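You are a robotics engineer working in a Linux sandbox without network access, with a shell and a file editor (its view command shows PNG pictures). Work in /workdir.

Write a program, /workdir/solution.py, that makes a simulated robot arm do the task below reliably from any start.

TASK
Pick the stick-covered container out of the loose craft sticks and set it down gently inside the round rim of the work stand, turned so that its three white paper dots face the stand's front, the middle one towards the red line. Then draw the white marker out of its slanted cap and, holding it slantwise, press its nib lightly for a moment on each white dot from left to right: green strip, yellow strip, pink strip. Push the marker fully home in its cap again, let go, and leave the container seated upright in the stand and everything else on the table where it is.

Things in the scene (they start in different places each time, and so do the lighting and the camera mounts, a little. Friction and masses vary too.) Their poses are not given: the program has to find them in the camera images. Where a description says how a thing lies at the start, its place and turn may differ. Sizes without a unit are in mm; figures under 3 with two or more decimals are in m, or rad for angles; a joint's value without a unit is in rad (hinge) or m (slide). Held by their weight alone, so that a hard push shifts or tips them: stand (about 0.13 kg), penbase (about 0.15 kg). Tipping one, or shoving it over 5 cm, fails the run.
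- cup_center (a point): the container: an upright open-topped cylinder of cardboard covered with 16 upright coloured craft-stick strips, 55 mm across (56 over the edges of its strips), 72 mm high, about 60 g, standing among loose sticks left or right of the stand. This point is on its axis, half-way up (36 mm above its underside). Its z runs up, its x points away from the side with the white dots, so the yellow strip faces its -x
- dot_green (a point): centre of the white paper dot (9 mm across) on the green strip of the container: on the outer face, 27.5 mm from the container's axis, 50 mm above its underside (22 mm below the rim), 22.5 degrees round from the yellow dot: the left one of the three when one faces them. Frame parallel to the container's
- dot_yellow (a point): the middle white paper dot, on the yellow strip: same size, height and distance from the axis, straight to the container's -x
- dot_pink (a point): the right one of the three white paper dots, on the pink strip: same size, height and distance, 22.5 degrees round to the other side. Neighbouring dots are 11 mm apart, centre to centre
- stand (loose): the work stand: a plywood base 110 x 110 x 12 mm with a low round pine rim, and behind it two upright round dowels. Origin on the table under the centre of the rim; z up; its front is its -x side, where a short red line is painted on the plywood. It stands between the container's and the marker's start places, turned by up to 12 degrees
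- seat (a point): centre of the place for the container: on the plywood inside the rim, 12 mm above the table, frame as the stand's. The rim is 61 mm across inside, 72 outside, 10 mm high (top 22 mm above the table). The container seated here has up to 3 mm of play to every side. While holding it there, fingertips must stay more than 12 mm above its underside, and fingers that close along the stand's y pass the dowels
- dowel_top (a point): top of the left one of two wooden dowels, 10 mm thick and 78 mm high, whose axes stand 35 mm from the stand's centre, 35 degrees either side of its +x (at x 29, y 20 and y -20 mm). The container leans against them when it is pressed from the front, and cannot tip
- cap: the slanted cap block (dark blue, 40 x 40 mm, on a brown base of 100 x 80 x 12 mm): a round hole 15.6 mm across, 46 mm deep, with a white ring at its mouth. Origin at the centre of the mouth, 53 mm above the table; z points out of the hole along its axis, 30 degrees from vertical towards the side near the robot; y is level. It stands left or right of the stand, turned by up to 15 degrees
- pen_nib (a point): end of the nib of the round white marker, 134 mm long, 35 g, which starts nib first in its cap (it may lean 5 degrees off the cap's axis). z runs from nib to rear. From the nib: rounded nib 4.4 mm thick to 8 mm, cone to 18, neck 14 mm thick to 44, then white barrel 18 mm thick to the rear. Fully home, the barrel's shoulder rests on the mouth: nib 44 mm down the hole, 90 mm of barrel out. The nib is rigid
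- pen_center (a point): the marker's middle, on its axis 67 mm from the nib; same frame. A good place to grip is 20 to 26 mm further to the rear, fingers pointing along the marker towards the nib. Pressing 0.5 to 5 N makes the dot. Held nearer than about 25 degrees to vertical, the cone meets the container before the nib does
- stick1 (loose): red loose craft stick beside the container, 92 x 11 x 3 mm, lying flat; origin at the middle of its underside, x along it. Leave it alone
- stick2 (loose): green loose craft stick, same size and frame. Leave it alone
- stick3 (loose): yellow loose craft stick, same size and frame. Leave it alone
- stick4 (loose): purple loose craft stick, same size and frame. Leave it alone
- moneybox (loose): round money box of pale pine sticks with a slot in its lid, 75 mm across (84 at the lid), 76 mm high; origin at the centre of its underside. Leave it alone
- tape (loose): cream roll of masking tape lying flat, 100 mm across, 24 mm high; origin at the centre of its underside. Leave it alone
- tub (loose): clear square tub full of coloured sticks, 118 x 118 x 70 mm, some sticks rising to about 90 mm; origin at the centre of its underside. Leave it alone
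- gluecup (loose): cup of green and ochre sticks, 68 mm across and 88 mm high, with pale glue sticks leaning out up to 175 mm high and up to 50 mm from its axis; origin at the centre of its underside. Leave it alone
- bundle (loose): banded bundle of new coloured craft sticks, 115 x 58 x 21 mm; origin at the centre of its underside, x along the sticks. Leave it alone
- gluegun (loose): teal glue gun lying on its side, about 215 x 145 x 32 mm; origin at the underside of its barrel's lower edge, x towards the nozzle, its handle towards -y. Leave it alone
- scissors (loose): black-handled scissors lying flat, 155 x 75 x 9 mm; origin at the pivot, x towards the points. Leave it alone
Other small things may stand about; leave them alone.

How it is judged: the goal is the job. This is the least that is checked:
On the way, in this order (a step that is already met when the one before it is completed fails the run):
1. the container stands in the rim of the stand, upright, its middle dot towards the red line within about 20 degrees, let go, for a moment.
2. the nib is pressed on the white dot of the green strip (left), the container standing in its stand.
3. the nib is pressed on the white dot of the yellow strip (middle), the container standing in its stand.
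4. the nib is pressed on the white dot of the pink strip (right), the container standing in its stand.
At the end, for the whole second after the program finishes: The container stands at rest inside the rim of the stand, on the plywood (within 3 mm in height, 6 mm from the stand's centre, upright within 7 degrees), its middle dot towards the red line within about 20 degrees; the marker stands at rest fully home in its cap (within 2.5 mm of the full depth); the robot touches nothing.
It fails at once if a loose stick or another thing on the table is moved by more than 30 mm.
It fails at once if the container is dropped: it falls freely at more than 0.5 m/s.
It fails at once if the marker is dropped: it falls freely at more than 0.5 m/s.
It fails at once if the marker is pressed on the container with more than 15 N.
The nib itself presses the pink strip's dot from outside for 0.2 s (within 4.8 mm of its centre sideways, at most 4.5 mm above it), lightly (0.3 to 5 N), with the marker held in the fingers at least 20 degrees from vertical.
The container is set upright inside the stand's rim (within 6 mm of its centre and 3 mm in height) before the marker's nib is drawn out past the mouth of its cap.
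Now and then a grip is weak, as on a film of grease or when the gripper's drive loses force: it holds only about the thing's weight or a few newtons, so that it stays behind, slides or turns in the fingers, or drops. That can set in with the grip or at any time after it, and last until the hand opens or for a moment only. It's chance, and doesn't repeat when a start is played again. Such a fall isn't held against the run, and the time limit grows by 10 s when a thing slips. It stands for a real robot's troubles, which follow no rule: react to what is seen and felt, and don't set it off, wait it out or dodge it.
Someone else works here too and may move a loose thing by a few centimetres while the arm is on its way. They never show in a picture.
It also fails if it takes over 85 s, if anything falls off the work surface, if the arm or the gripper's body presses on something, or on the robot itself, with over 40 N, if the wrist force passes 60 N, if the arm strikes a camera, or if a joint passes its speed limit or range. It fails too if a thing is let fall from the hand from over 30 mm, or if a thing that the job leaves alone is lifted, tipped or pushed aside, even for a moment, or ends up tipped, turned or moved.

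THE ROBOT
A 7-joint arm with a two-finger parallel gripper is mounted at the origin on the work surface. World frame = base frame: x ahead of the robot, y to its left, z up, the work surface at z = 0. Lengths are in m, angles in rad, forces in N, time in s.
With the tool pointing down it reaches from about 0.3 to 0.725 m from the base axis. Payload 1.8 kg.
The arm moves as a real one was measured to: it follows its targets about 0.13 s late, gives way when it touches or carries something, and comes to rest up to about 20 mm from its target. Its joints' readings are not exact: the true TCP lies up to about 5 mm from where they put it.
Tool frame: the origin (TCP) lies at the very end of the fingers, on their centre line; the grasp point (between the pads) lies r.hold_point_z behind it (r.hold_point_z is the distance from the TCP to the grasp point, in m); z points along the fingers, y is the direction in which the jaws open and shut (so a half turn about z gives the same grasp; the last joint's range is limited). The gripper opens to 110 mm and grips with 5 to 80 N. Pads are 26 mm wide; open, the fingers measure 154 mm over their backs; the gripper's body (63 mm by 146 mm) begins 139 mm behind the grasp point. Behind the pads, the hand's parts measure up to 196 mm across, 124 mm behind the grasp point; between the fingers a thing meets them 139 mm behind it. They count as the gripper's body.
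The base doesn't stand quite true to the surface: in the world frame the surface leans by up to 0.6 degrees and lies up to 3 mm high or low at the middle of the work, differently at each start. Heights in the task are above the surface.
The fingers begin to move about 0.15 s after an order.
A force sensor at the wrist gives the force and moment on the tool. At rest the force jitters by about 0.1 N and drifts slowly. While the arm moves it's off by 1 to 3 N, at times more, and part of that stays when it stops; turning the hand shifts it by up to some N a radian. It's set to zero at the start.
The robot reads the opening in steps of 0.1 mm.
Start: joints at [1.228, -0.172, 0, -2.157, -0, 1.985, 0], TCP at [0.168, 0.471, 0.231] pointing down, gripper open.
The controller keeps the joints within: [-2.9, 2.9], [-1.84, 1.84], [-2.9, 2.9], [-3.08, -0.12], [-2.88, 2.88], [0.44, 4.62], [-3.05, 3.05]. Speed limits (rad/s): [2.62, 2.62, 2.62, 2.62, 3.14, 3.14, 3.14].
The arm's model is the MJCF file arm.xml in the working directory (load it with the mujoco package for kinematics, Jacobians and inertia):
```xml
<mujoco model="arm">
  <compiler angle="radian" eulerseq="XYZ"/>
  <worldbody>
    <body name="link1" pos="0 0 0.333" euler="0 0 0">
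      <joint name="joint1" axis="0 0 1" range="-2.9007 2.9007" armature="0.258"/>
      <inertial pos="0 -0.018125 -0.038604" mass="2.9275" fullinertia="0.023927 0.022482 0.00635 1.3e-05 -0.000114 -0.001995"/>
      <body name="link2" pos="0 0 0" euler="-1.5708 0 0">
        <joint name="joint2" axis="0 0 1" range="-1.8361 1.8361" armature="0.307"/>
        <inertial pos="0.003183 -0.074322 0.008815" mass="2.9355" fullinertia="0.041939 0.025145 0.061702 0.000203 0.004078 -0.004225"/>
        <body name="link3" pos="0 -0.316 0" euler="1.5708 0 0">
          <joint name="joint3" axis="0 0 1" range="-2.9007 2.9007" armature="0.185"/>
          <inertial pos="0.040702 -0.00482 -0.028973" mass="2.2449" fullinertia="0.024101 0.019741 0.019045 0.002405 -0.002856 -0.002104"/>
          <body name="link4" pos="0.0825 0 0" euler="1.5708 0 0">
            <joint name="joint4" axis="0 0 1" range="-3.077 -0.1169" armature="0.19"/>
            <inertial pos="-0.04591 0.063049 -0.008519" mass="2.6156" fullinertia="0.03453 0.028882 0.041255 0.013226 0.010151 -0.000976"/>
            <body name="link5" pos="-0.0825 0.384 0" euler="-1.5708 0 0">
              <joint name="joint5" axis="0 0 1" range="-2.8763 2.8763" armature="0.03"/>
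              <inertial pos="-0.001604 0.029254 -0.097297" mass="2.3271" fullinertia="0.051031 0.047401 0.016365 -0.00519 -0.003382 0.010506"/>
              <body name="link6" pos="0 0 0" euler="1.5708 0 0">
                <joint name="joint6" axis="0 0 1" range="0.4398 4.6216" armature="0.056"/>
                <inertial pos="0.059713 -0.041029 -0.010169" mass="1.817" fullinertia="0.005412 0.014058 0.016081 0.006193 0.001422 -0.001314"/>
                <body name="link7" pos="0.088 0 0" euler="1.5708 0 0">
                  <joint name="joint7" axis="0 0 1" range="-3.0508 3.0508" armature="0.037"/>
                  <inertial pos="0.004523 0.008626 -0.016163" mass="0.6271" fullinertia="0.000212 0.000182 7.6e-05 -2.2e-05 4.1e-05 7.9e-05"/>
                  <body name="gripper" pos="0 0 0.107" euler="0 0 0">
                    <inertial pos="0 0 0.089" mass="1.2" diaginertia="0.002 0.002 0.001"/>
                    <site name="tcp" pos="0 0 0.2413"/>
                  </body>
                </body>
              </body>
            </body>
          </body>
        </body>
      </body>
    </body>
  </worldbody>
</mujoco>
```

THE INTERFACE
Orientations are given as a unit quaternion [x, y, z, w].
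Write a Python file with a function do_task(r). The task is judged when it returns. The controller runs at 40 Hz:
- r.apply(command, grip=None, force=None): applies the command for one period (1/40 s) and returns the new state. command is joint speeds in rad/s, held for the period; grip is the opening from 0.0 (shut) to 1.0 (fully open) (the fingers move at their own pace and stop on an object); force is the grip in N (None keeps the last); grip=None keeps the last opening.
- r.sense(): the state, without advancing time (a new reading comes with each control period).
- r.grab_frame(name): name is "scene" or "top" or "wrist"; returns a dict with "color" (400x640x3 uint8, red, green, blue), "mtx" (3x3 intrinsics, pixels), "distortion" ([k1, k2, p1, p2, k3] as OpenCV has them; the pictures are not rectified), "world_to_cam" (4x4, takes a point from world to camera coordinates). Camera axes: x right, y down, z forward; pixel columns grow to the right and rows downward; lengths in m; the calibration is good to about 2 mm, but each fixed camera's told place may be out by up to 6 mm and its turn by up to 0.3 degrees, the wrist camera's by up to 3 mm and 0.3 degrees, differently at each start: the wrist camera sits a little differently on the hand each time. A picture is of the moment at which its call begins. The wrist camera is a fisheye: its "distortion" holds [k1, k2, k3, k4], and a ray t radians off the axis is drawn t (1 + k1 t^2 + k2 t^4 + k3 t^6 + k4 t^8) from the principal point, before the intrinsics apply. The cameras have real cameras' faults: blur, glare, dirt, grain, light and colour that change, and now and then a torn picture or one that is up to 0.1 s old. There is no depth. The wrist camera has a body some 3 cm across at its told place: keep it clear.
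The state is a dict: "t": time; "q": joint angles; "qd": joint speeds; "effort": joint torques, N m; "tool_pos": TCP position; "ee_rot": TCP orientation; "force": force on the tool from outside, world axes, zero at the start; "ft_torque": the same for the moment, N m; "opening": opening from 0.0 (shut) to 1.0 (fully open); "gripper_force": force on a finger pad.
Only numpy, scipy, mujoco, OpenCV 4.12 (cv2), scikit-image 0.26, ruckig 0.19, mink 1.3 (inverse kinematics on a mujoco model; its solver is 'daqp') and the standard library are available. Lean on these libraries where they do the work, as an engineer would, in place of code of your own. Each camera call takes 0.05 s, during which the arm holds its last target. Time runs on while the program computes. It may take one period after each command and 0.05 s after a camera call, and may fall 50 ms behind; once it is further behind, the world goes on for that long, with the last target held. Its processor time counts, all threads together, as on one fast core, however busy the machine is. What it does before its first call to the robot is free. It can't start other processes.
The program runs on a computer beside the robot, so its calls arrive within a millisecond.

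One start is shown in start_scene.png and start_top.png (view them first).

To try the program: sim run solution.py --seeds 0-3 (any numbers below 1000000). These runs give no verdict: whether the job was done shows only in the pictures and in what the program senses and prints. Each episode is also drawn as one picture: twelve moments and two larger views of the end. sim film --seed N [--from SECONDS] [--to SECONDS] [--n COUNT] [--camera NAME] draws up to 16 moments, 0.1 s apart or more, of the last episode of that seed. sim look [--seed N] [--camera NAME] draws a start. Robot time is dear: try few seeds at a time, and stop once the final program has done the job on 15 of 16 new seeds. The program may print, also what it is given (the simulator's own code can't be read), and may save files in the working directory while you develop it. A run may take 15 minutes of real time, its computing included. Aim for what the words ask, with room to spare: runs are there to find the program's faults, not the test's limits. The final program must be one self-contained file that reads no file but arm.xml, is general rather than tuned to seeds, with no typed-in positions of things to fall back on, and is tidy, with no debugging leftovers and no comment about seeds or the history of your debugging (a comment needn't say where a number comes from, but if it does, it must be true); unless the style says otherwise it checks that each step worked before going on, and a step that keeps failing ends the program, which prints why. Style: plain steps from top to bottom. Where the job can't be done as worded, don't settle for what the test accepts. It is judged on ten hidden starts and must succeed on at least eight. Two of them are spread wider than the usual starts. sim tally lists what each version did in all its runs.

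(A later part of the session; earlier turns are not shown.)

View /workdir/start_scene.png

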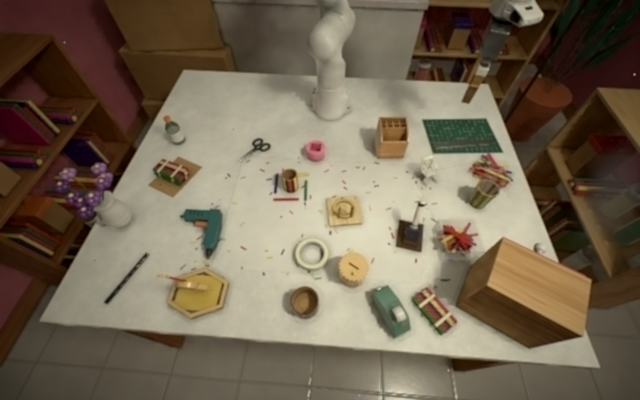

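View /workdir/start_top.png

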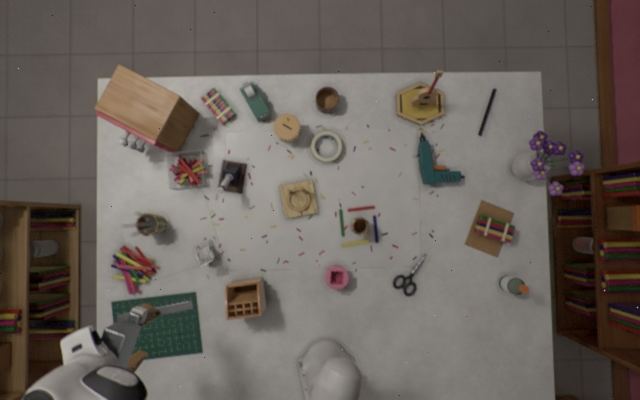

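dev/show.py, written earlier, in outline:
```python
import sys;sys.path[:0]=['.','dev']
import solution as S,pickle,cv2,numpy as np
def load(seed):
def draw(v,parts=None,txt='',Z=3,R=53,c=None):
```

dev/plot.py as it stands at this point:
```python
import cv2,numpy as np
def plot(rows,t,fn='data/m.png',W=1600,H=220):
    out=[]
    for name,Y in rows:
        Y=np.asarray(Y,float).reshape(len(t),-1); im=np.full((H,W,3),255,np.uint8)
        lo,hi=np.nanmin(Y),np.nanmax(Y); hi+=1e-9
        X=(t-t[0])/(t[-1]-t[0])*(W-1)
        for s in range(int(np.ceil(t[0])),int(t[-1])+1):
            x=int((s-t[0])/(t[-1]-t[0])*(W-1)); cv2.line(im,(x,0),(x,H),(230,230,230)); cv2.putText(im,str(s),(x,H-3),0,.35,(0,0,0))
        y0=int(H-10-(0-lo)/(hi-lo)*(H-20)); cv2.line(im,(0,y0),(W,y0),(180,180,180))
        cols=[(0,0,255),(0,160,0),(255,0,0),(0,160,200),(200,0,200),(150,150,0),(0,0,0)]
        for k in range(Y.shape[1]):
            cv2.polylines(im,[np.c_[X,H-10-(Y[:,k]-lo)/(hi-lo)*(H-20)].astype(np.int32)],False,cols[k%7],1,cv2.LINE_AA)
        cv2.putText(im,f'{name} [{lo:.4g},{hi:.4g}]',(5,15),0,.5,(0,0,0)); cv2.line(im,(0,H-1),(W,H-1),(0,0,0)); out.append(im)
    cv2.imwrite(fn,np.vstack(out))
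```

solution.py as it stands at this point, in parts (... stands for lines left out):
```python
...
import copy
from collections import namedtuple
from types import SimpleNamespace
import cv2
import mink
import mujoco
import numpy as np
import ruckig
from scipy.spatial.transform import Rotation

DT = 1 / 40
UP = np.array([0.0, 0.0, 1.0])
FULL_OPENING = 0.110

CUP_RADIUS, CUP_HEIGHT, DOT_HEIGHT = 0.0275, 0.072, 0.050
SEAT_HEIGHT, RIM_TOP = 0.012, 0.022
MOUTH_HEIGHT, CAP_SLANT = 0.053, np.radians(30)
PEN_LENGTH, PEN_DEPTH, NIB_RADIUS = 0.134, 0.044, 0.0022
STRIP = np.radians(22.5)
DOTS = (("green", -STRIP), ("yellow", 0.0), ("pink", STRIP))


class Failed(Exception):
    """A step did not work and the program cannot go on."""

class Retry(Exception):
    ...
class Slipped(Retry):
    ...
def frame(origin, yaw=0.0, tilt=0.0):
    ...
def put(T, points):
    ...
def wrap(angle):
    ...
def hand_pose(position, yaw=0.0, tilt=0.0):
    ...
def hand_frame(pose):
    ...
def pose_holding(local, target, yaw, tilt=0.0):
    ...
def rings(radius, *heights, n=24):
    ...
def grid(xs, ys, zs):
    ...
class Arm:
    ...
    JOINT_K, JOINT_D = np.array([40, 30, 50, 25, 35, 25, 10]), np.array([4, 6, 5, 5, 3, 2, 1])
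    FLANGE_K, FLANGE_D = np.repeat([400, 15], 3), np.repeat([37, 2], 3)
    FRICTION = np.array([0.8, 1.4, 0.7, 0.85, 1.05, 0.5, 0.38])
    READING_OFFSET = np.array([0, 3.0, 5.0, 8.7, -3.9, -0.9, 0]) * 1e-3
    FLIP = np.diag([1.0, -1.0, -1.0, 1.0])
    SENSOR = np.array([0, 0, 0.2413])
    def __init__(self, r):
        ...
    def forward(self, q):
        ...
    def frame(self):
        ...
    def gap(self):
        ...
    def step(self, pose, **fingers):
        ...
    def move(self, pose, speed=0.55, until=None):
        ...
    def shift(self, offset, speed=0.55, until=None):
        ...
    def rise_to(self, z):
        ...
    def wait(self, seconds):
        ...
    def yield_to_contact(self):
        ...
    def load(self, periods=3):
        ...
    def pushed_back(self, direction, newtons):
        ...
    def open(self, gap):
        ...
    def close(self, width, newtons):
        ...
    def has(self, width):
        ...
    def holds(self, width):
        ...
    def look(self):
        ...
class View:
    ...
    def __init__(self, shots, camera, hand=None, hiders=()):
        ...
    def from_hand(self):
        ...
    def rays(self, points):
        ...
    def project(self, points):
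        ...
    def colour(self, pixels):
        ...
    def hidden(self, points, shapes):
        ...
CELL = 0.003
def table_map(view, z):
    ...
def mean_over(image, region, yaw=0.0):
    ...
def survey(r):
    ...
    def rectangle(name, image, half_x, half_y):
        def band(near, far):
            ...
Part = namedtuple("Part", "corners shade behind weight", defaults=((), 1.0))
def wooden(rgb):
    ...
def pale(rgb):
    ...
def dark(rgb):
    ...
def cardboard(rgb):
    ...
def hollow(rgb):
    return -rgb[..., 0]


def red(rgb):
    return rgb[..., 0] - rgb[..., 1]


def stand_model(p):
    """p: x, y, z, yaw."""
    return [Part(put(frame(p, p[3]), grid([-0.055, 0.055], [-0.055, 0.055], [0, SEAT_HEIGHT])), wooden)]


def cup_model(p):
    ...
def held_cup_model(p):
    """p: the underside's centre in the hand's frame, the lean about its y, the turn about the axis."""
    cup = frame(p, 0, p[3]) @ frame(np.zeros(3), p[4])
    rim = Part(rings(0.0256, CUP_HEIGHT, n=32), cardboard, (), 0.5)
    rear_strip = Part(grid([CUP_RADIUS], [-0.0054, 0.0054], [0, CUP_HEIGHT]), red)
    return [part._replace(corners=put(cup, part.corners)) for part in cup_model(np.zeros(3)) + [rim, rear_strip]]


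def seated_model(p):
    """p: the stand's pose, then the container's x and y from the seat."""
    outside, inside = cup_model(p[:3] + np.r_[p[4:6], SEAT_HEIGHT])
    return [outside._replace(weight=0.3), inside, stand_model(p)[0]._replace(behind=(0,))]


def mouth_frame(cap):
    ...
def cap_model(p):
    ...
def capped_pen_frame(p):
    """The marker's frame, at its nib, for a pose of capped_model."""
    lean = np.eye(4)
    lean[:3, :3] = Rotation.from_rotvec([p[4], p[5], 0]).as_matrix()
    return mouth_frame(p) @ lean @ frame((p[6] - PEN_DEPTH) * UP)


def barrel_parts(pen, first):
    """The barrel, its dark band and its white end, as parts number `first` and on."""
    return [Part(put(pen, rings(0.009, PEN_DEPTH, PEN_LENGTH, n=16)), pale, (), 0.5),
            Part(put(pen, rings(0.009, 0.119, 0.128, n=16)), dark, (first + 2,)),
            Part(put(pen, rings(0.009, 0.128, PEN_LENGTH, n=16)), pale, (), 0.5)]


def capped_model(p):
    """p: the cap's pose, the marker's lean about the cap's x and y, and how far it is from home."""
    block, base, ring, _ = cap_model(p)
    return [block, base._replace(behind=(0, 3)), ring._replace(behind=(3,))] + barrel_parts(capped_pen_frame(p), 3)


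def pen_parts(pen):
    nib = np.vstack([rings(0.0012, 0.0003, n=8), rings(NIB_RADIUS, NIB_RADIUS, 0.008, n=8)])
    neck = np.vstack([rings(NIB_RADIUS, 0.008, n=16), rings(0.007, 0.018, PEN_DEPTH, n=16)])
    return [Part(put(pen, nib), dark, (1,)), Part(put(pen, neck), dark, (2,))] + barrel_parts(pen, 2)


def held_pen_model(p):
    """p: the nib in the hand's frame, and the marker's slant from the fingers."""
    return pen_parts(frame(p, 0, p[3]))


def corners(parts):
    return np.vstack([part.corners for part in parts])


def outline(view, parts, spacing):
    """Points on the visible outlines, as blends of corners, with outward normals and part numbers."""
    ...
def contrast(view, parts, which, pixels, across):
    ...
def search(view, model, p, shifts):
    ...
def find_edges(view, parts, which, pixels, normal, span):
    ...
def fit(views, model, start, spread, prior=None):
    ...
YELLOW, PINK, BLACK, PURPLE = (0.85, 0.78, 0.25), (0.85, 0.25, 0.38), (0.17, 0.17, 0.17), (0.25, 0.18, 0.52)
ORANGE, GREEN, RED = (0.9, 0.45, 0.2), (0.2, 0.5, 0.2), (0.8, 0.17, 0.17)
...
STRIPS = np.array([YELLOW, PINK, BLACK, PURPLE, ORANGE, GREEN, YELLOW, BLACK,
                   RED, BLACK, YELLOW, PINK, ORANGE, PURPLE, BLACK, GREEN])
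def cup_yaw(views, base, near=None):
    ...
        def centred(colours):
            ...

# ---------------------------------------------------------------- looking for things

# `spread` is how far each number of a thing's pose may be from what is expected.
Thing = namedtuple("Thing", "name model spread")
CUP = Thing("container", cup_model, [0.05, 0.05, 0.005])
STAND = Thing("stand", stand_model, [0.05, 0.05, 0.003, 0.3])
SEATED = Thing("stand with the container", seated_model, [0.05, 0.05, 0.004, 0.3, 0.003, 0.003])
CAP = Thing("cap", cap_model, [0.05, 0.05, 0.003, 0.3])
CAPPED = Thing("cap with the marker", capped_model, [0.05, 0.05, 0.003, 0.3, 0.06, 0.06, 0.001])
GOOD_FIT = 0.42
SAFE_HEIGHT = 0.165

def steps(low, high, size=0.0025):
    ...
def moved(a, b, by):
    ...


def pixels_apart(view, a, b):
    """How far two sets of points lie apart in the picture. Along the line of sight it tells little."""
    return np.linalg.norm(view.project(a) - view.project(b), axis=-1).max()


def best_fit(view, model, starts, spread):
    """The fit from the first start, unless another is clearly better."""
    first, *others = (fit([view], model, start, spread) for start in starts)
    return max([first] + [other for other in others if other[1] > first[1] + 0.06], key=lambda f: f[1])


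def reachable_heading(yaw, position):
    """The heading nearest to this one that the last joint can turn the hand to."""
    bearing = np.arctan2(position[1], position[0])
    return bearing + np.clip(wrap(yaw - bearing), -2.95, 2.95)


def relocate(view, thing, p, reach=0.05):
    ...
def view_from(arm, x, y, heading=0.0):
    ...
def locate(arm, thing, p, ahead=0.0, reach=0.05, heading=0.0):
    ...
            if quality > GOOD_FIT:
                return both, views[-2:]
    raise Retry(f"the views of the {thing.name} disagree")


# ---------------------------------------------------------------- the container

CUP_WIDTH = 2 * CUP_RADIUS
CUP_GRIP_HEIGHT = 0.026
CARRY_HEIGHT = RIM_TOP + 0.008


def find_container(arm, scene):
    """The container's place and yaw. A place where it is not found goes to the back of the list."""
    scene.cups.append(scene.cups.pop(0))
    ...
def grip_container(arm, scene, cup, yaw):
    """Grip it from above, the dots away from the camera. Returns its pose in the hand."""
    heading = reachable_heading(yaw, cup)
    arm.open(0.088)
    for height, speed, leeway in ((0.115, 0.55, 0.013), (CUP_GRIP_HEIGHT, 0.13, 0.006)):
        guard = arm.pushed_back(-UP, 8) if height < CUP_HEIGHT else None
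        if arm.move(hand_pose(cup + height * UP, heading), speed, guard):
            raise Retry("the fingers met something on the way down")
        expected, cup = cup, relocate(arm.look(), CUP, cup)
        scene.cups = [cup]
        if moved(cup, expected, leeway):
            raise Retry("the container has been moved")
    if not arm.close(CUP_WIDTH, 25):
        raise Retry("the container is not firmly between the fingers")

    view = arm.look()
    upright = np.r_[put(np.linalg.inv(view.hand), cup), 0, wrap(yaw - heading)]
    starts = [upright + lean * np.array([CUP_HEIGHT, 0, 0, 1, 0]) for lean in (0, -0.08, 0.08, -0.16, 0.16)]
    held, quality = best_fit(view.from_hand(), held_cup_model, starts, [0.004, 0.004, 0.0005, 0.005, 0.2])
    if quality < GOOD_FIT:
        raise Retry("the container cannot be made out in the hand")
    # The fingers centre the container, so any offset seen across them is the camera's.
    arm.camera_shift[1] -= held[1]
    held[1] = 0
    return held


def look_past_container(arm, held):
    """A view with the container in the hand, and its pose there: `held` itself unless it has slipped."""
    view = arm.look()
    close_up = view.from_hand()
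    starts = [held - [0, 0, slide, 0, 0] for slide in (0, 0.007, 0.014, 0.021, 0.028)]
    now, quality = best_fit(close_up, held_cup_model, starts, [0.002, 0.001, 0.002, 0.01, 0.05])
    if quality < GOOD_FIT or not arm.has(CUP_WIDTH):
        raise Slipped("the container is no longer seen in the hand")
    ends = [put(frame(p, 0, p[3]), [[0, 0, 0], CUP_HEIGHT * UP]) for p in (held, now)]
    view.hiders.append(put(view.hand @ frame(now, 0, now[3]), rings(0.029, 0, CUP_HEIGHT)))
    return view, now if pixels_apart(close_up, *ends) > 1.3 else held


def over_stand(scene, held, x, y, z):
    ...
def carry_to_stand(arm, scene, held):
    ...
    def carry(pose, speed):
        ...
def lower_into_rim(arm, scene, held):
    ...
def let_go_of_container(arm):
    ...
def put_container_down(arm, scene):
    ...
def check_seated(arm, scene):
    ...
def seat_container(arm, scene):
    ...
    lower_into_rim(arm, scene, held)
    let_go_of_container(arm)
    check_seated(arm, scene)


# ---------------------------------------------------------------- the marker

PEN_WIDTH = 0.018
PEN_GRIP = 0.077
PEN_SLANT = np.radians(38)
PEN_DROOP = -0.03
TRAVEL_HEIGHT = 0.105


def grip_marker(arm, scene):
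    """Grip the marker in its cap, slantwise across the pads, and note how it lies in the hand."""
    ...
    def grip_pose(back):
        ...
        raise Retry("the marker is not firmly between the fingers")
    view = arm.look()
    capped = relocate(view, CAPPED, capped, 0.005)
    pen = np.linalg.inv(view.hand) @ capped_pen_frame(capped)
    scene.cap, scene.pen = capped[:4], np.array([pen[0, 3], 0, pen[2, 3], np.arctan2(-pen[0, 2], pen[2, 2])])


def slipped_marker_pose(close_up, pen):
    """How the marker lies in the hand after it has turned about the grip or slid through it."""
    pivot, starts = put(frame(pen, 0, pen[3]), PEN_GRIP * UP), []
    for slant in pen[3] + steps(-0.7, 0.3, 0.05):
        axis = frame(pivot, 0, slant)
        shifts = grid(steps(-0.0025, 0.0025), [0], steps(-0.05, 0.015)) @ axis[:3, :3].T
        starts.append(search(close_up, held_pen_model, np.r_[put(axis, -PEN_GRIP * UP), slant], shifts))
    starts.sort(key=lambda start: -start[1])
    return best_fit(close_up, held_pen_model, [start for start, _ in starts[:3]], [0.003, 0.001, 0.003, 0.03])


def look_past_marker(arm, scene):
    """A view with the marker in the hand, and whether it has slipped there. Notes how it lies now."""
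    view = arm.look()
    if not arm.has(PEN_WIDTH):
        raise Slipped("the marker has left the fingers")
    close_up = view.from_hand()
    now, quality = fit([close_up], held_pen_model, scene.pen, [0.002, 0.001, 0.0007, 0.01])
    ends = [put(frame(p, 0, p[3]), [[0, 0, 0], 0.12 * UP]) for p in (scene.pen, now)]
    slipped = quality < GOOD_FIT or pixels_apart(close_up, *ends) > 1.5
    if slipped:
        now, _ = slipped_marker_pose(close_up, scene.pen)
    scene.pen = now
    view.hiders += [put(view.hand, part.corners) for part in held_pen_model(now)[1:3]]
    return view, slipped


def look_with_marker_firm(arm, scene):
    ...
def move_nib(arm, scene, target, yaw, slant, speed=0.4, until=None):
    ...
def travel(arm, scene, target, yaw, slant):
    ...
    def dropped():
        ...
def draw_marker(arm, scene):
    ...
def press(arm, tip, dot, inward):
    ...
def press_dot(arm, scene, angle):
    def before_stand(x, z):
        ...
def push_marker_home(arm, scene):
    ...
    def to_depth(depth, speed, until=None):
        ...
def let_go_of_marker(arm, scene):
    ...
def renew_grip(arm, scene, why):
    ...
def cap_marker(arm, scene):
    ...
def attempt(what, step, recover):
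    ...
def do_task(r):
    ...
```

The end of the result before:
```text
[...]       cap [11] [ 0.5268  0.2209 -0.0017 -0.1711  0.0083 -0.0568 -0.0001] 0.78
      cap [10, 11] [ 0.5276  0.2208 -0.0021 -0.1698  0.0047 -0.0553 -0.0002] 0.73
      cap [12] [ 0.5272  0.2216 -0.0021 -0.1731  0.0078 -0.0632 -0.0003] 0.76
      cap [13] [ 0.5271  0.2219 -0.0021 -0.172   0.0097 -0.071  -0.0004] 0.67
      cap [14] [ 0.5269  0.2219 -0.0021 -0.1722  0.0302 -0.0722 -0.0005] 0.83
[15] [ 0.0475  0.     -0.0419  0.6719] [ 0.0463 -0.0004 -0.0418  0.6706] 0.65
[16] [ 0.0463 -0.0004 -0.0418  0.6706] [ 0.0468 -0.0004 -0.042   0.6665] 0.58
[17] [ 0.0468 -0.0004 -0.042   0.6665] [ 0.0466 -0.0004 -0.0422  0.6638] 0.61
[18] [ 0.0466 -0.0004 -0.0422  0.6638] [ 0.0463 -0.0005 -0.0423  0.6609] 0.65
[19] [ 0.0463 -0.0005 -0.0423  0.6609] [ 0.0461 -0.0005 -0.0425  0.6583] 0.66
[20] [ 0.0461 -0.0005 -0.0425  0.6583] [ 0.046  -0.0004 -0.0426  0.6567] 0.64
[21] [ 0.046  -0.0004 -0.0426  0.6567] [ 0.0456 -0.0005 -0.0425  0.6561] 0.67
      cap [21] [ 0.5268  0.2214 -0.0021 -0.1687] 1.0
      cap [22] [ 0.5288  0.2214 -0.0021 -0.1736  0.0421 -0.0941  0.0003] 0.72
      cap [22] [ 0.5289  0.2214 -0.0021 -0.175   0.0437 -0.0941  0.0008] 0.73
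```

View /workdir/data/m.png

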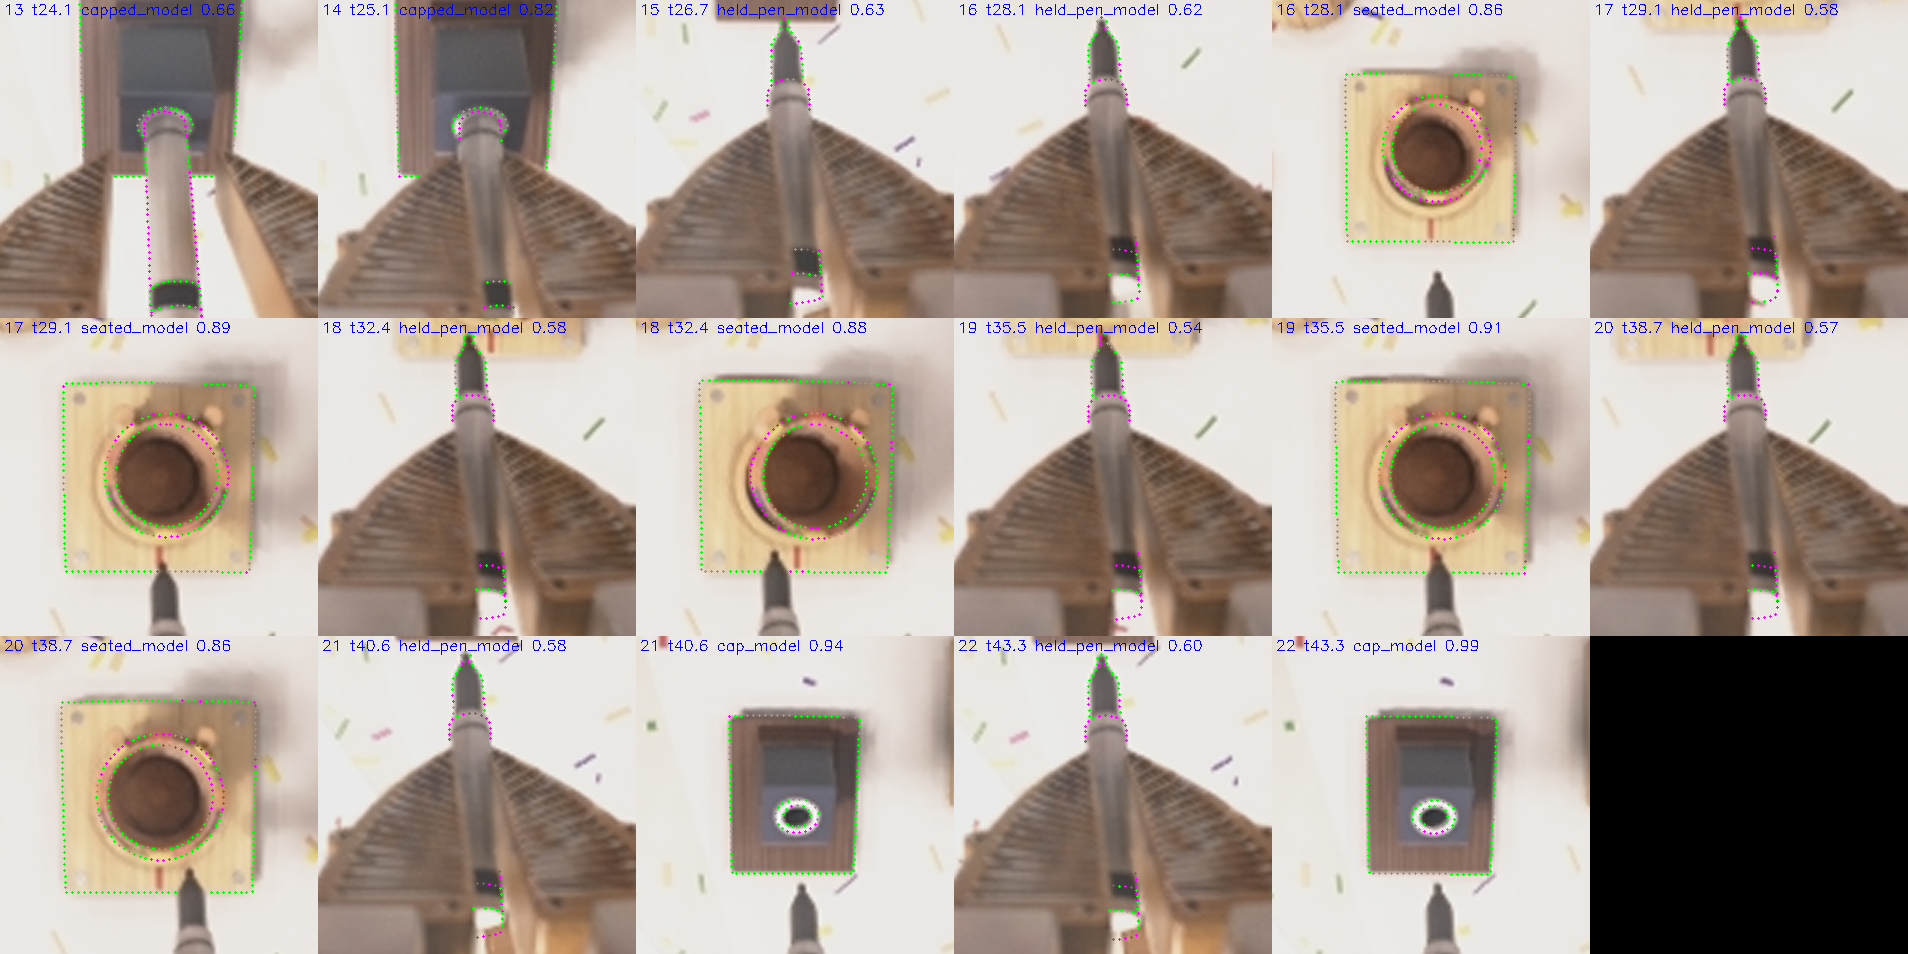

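```bash
cd /workdir; cp data/s0.pkl data/s900.pkl; python - <<'E'
exec(open('dev/ed.py').read())
between('def pen_parts','def corners(','''def held_pen_frame(p):
    return frame(p, 0, p[3]) @ frame(-PEN_GRIP * UP)


def pen_parts(pen):
    """The dark nib and neck, and the arcs where the barrel begins and where its band begins and ends."""
    nib = np.vstack([rings(0.0012, 0.0003, n=8), rings(NIB_RADIUS, NIB_RADIUS, 0.008, n=8)])
    neck = np.vstack([rings(NIB_RADIUS, 0.008, n=16), rings(0.007, 0.018, PEN_DEPTH + 0.003, n=16)])
    parts = [Part(put(pen, nib), dark, (1,)), Part(put(pen, neck), dark, (2, 3))]
    for z, shade in ((PEN_DEPTH, pale), (0.119, dark), (0.128, pale)):
        parts += [Part(put(pen, rings(0.009, z, n=16)), shade, (len(parts) + 1,), 3.0),
                  Part(put(pen, rings(0.009, z + 0.003, PEN_LENGTH, n=16)), None)]
    return parts


def held_pen_model(p):
    """p: the gripped point of the marker in the hand's frame, and its slant from the fingers."""
    return pen_parts(held_pen_frame(p))


''')
between('def barrel_parts','def held_pen_frame','''def capped_model(p):
    """p: the cap's pose, the marker's lean about the cap's x and y, and how far it is from home."""
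    block, base, ring, _ = cap_model(p)
    pen = capped_pen_frame(p)
    return [block, base._replace(behind=(0, 3)), ring._replace(behind=(3,)),
            Part(put(pen, rings(0.009, PEN_DEPTH, PEN_LENGTH, n=16)), pale, (), 0.5),
            Part(put(pen, rings(0.009, 0.119, 0.128, n=16)), dark, (5,)),
            Part(put(pen, rings(0.009, 0.128, PEN_LENGTH, n=16)), pale, (), 0.5)]


''')
rep("PEN_GRIP = 0.077\n","");rep("PEN_WIDTH = 0.018\n","");rep("CUP_WIDTH = 2 * CUP_RADIUS\n","")
rep("PEN_LENGTH, PEN_DEPTH, NIB_RADIUS = 0.134, 0.044, 0.0022\n","PEN_LENGTH, PEN_WIDTH, PEN_DEPTH, NIB_RADIUS = 0.134, 0.018, 0.044, 0.0022\nPEN_GRIP = 0.077\n")
rep("SEAT_HEIGHT, RIM_TOP =","CUP_WIDTH = 2 * CUP_RADIUS\nSEAT_HEIGHT, RIM_TOP =")
between('def slipped_marker_pose','def look_past_marker','''def marker_in_hand(close_up, pen, slid_in_cap):
    """How the marker lies in the hand now, given how it lay before, and how well that fits.

    One picture cannot tell a slide along the marker from a turn with a drop, so the likelier is preferred.
    """
    drops = grid([0], [0], steps(-0.03, 0.003, 0.001))
    turned, _ = max((search(close_up, held_pen_model, pen + [0, 0, 0, turn], drops) for turn in steps(-0.72, 0.3, 0.03)),
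                    key=lambda found: found[1])
    slides = grid(steps(-0.01, 0.002, 0.001), [0], steps(-0.045, 0.015, 0.001)) @ held_pen_frame(pen)[:3, :3].T
    slid, _ = search(close_up, held_pen_model, pen, slides)
    tries = [(turned, [0.0005, 0.001, 0.005, 0.05]), (slid, [0.003, 0.001, 0.003, 0.005])]
    return best_fit(close_up, held_pen_model,
                    [(pen, [0.001, 0.001, 0.001, 0.005])] + (tries[::-1] if slid_in_cap else tries))


''')
between('def best_fit','def reachable','''def best_fit(view, model, tries):
    """The fit from the first (start, spread), unless a later one is clearly better."""
    best = None, -1.0
    for start, spread in tries:
        best = max(best, fit([view], model, start, spread), key=lambda f: f[1] + 0.06 * (f is best))
    return best


''')
rep('''    starts = [upright + lean * np.array([CUP_HEIGHT, 0, 0, 1, 0]) for lean in (0, -0.08, 0.08, -0.16, 0.16)]
    held, quality = best_fit(view.from_hand(), held_cup_model, starts, [0.004, 0.004, 0.0005, 0.005, 0.2])
''','''    tries = [(upright + [lean * CUP_HEIGHT, 0, 0, lean, 0], [0.004, 0.004, 0.0005, 0.005 + abs(lean) / 2, 0.2])
             for lean in (0, -0.08, 0.08, -0.16, 0.16)]
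    held, quality = best_fit(view.from_hand(), held_cup_model, tries)
''')
rep('''    starts = [held - [0, 0, slide, 0, 0] for slide in (0, 0.007, 0.014, 0.021, 0.028)]
    now, quality = best_fit(close_up, held_cup_model, starts, [0.002, 0.001, 0.002, 0.01, 0.05])
''','''    tries = [(held - [0, 0, slide, 0, 0], [0.002, 0.001, 0.002, 0.01, 0.05]) for slide in steps(0, 0.028, 0.007)]
    now, quality = best_fit(close_up, held_cup_model, tries)
''')
save()
E
cat > dev/t_pen.py <<'E'
import sys;sys.path[:0]=['.','dev']
from show import *;from solution import *
import time
T=[]
for sd in (900,1,2,3):
    L=load(sd);ref=None;seen=set()
    for f in L['fits']:
        if f['model']=='held_pen_model' and f['views'][0] not in seen:
            seen.add(f['views'][0]);v=L['V'][f['views'][0]];v.hiders=v.hiders[:2];u=v.from_hand();first=ref is None
            if first: p=f['start'];ref=np.r_[put(frame(p,0,p[3]),PEN_GRIP*UP),p[3]]
            t=time.time();now,q=marker_in_hand(u,ref,first);e=[put(held_pen_frame(p),[[0,0,0],.12*UP]) for p in (ref,now)]
            print(sd,f['views'],now,round(q,2),'px %.2f'%pixels_apart(u,*e),(e[1][0]-e[0][0])*1e3,round(time.time()-t,2))
            if first: ref=now
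            if len(seen)<=3:T.append(draw(u,held_pen_model(now),'',4,53))
    for d in ([0,0,.003,0],[0,0,.008,0],[0,0,0,.1],[0,0,0,.5],[0,0,.012,.2],[-.012,0,.016,0]):
        now2,q=marker_in_hand(u,now+d,d[0]!=0);print('    fake',d,round(q,2),(held_pen_frame(now2)[:3,3]-held_pen_frame(now)[:3,3])*1e3)
    for f in L['fits']:
        if f['model']=='stand_model' and f['spread'][2]>.001:
            v=L['V'][f['views'][0]];v.hiders=f['hiders'][0];z=[g['p'][2] for g in L['fits'] if g['model']=='seated_model' and len(g['views'])==2][0]
            print('  stand z err',[round((fit([v],lambda p:[Part(put(frame(p,p[3]),grid([-h,h],[-h,h],[0,.012])),wooden)],f['p'],[.05,.05,.01,.3])[0][2]-z)*1e3,1) for h in (.055,.0545,.054)])
sheet(T,4)
E
python dev/t_pen.py
```

View /workdir/data/m.png

```text
900 [15] [-0.0038 -0.0002  0.0128  0.6738] 0.78 px 1.58 [-3.0766 -0.1757 -5.2355] 0.19
900 [16] [-0.0022  0.0001  0.0106  0.6695] 0.66 px 2.30 [ 1.3566  0.2649 -2.3544] 0.19
900 [17] [-0.0022  0.0002  0.0106  0.6696] 0.73 px 2.31 [ 1.3859  0.3583 -2.3296] 0.17
900 [18] [-0.0022  0.0001  0.0106  0.6694] 0.7 px 2.28 [ 1.3289  0.2981 -2.3664] 0.16
900 [19] [-0.0021  0.0002  0.0107  0.6698] 0.7 px 2.29 [ 1.4014  0.3549 -2.2743] 0.16
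900 [20] [-0.0022  0.0001  0.0106  0.6695] 0.73 px 2.31 [ 1.3666  0.3033 -2.3654] 0.16
900 [21] [-0.0022  0.      0.0107  0.6697] 0.66 px 2.24 [ 1.3544  0.2003 -2.2663] 0.17
900 [22] [-0.0035 -0.0001  0.0076  0.6726] 0.76 px 2.73 [ 0.2631  0.0728 -5.259 ] 0.16
900 [23] [-0.0022  0.      0.0107  0.6696] 0.7 px 2.20 [ 1.3045  0.1915 -2.2547] 0.16
900 [24] [-0.0022  0.      0.0106  0.6695] 0.73 px 2.29 [ 1.3578  0.1871 -2.3513] 0.16
    fake [0, 0, 0.003, 0] 0.72 [0.5146 0.0593 1.0589]
    fake [0, 0, 0.008, 0] 0.62 [2.3849 0.6208 8.9335]
    fake [0, 0, 0, 0.1] 0.76 [-2.2999  0.1639 -1.0792]
    fake [0, 0, 0, 0.5] 0.76 [-2.2431  0.1523 -1.1357]
    fake [0, 0, 0.012, 0.2] 0.76 [-2.2431  0.1523 -1.1357]
    fake [-0.012, 0, 0.016, 0] 0.75 [-1.3867 -0.1177 -3.3316]
  stand z err [np.float64(-1.7), np.float64(0.4), np.float64(2.7)]
1 [15] [-0.0005  0.0002  0.019   0.6475] 0.77 px 0.17 [-0.045   0.1696 -0.1644] 0.17
1 [16] [-0.0006  0.0002  0.0189  0.6476] 0.76 px 0.05 [-0.0739  0.0248 -0.1036] 0.16
1 [17] [-0.0005  0.0003  0.0189  0.6481] 0.74 px 0.10 [0.0571 0.1035 0.0126] 0.16
1 [18] [-0.0007  0.0002  0.0181  0.6616] 0.8 px 0.48 [ 0.6863  0.0204 -0.2273] 0.16
1 [19] [-0.0005  0.0003  0.019   0.6482] 0.75 px 0.09 [0.0416 0.097  0.0584] 0.17
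1 [20] [-0.0005  0.0003  0.019   0.6479] 0.76 px 0.08 [0.0041 0.0862 0.0153] 0.17
1 [21] [-0.0005  0.0002  0.0189  0.6478] 0.76 px 0.09 [ 0.0749  0.0395 -0.0692] 0.16
    fake [0, 0, 0.003, 0] 0.79 [0.6883 0.0555 1.6927]
    fake [0, 0, 0.008, 0] 0.74 [ 0.1715 -0.008  -0.1907]
    fake [0, 0, 0, 0.1] 0.81 [ 1.6292 -0.3746 -5.4825]
    fake [0, 0, 0, 0.5] 0.76 [ 0.5527 -0.0034 -0.1641]
    fake [0, 0, 0.012, 0.2] 0.74 [ 0.3184 -0.0052 -0.2026]
    fake [-0.012, 0, 0.016, 0] 0.74 [-0.2913 -0.0287 -0.6121]
  stand z err [np.float64(-0.9), np.float64(1.3), np.float64(3.7)]
2 [15] [-0.0012 -0.0005  0.0178  0.6695] 0.76 px 0.60 [-0.882  -0.4565 -0.6768] 0.19
2 [16] [-0.0015 -0.0006  0.0173  0.6675] 0.76 px 0.25 [-0.4271 -0.1642 -0.6023] 0.18
2 [17] [-0.0016 -0.0005  0.0172  0.6672] 0.8 px 0.28 [-0.509  -0.0696 -0.7057] 0.19
2 [18] [-0.0016 -0.0006  0.0173  0.6672] 0.78 px 0.30 [-0.514  -0.1512 -0.6424] 0.2
2 [19] [-0.0036 -0.0007  0.0135  0.6709] 0.84 px 1.14 [-2.2958 -0.2485 -4.2623] 0.21
2 [20] [-0.0035 -0.0006  0.0136  0.671 ] 0.84 px 1.11 [-2.2455 -0.1844 -4.1767] 0.19
2 [21] [-0.0016 -0.0006  0.0173  0.6673] 0.81 px 0.31 [-0.5458 -0.1371 -0.6596] 0.19
    fake [0, 0, 0.003, 0] 0.81 [0.4488 0.0797 1.3249]
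    fake [0, 0, 0.008, 0] 0.81 [-1.3808  0.0805 -0.4667]
    fake [0, 0, 0, 0.1] 0.81 [-1.055   0.0454 -0.6301]
    fake [0, 0, 0, 0.5] 0.81 [-0.9915  0.0354 -0.6831]
    fake [0, 0, 0.012, 0.2] 0.77 [-1.3705  0.0674 -0.5658]
    fake [-0.012, 0, 0.016, 0] 0.82 [-0.6613 -0.0293 -1.2971]
  stand z err [np.float64(-4.1), np.float64(-1.7), np.float64(0.6)]
3 [15] [-0.0028  0.0001  0.0139  0.6652] 0.87 px 1.42 [-2.7071  0.1265 -4.6214] 0.2
3 [16] [-0.0026  0.0002  0.0142  0.6663] 0.86 px 0.13 [0.2458 0.0322 0.3745] 0.22
3 [17] [-0.0026  0.0001  0.0141  0.6661] 0.86 px 0.14 [ 0.2431 -0.0223  0.2173] 0.2
3 [18] [-0.0026  0.0001  0.0142  0.6663] 0.85 px 0.13 [ 0.2241 -0.0527  0.3381] 0.19
3 [19] [-0.0027  0.0001  0.0141  0.6659] 0.78 px 0.09 [ 0.147  -0.0462  0.244 ] 0.17
3 [20] [-0.0026  0.0002  0.0142  0.6661] 0.8 px 0.12 [0.2112 0.1008 0.3064] 0.17
3 [21] [-0.0026  0.0001  0.0142  0.6664] 0.9 px 0.12 [0.2345 0.0228 0.3442] 0.17
    fake [0, 0, 0.003, 0] 0.84 [0.8793 0.0999 1.9151]
    fake [0, 0, 0.008, 0] 0.81 [ 1.2309 -0.0387  0.1249]
    fake [0, 0, 0, 0.1] 0.82 [ 1.0936 -0.0239  0.1863]
    fake [0, 0, 0, 0.5] 0.82 [ 0.9037 -0.0364  0.1348]
    fake [0, 0, 0.012, 0.2] 0.82 [0.4371 0.0066 0.2898]
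    fake [-0.012, 0, 0.016, 0] 0.89 [0.395  0.0214 0.7121]
  stand z err [np.float64(-3.3), np.float64(-1.0), np.float64(1.3)]
```

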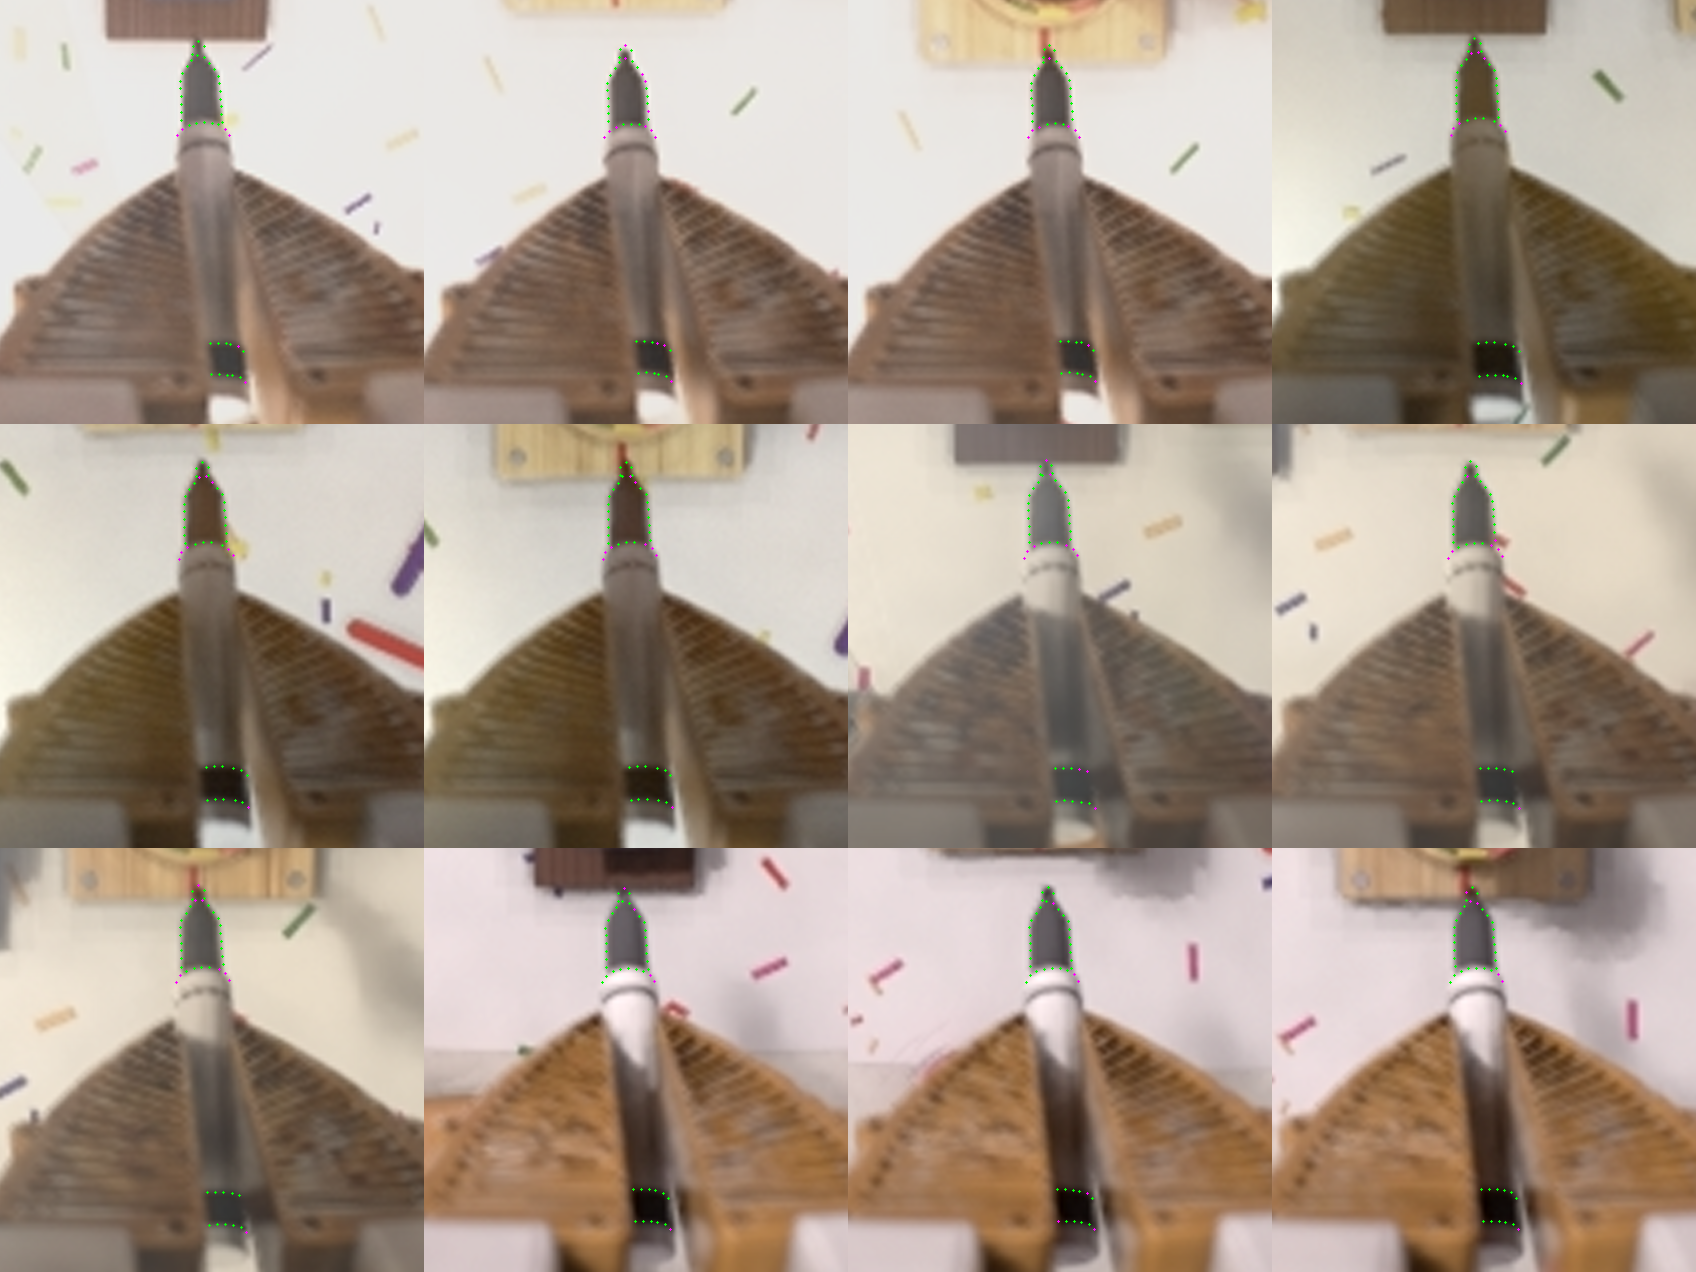

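```bash
cd /workdir; cat > dev/t_prof.py <<'E'
import sys;sys.path[:0]=['.','dev']
from show import *;from solution import *;from plot import plot
rows=[];zs=np.arange(-0.01,0.15,0.0005)
for sd in (900,1,2,3):
    L=load(sd);ref=None;seen=set();P=[]
    for f in L['fits']:
        if f['model']=='held_pen_model' and f['views'][0] not in seen:
            seen.add(f['views'][0]);u=L['V'][f['views'][0]].from_hand()
            if ref is None: p=f['start'];ref=np.r_[put(frame(p,0,p[3]),PEN_GRIP*UP),p[3]]
            X=np.array([np.c_[np.full_like(zs,.009*np.cos(a)),np.full_like(zs,.009*np.sin(a)),zs] for a in (-.3,0,.3)])
            P.append(np.log(pale(u.colour(u.project(put(held_pen_frame(ref),X)))).mean(0)+8))
    rows.append((str(sd),np.array(P[:7]).T))
plot(rows,zs*100,H=280)
E
python dev/t_prof.py
```

View /workdir/data/m.png

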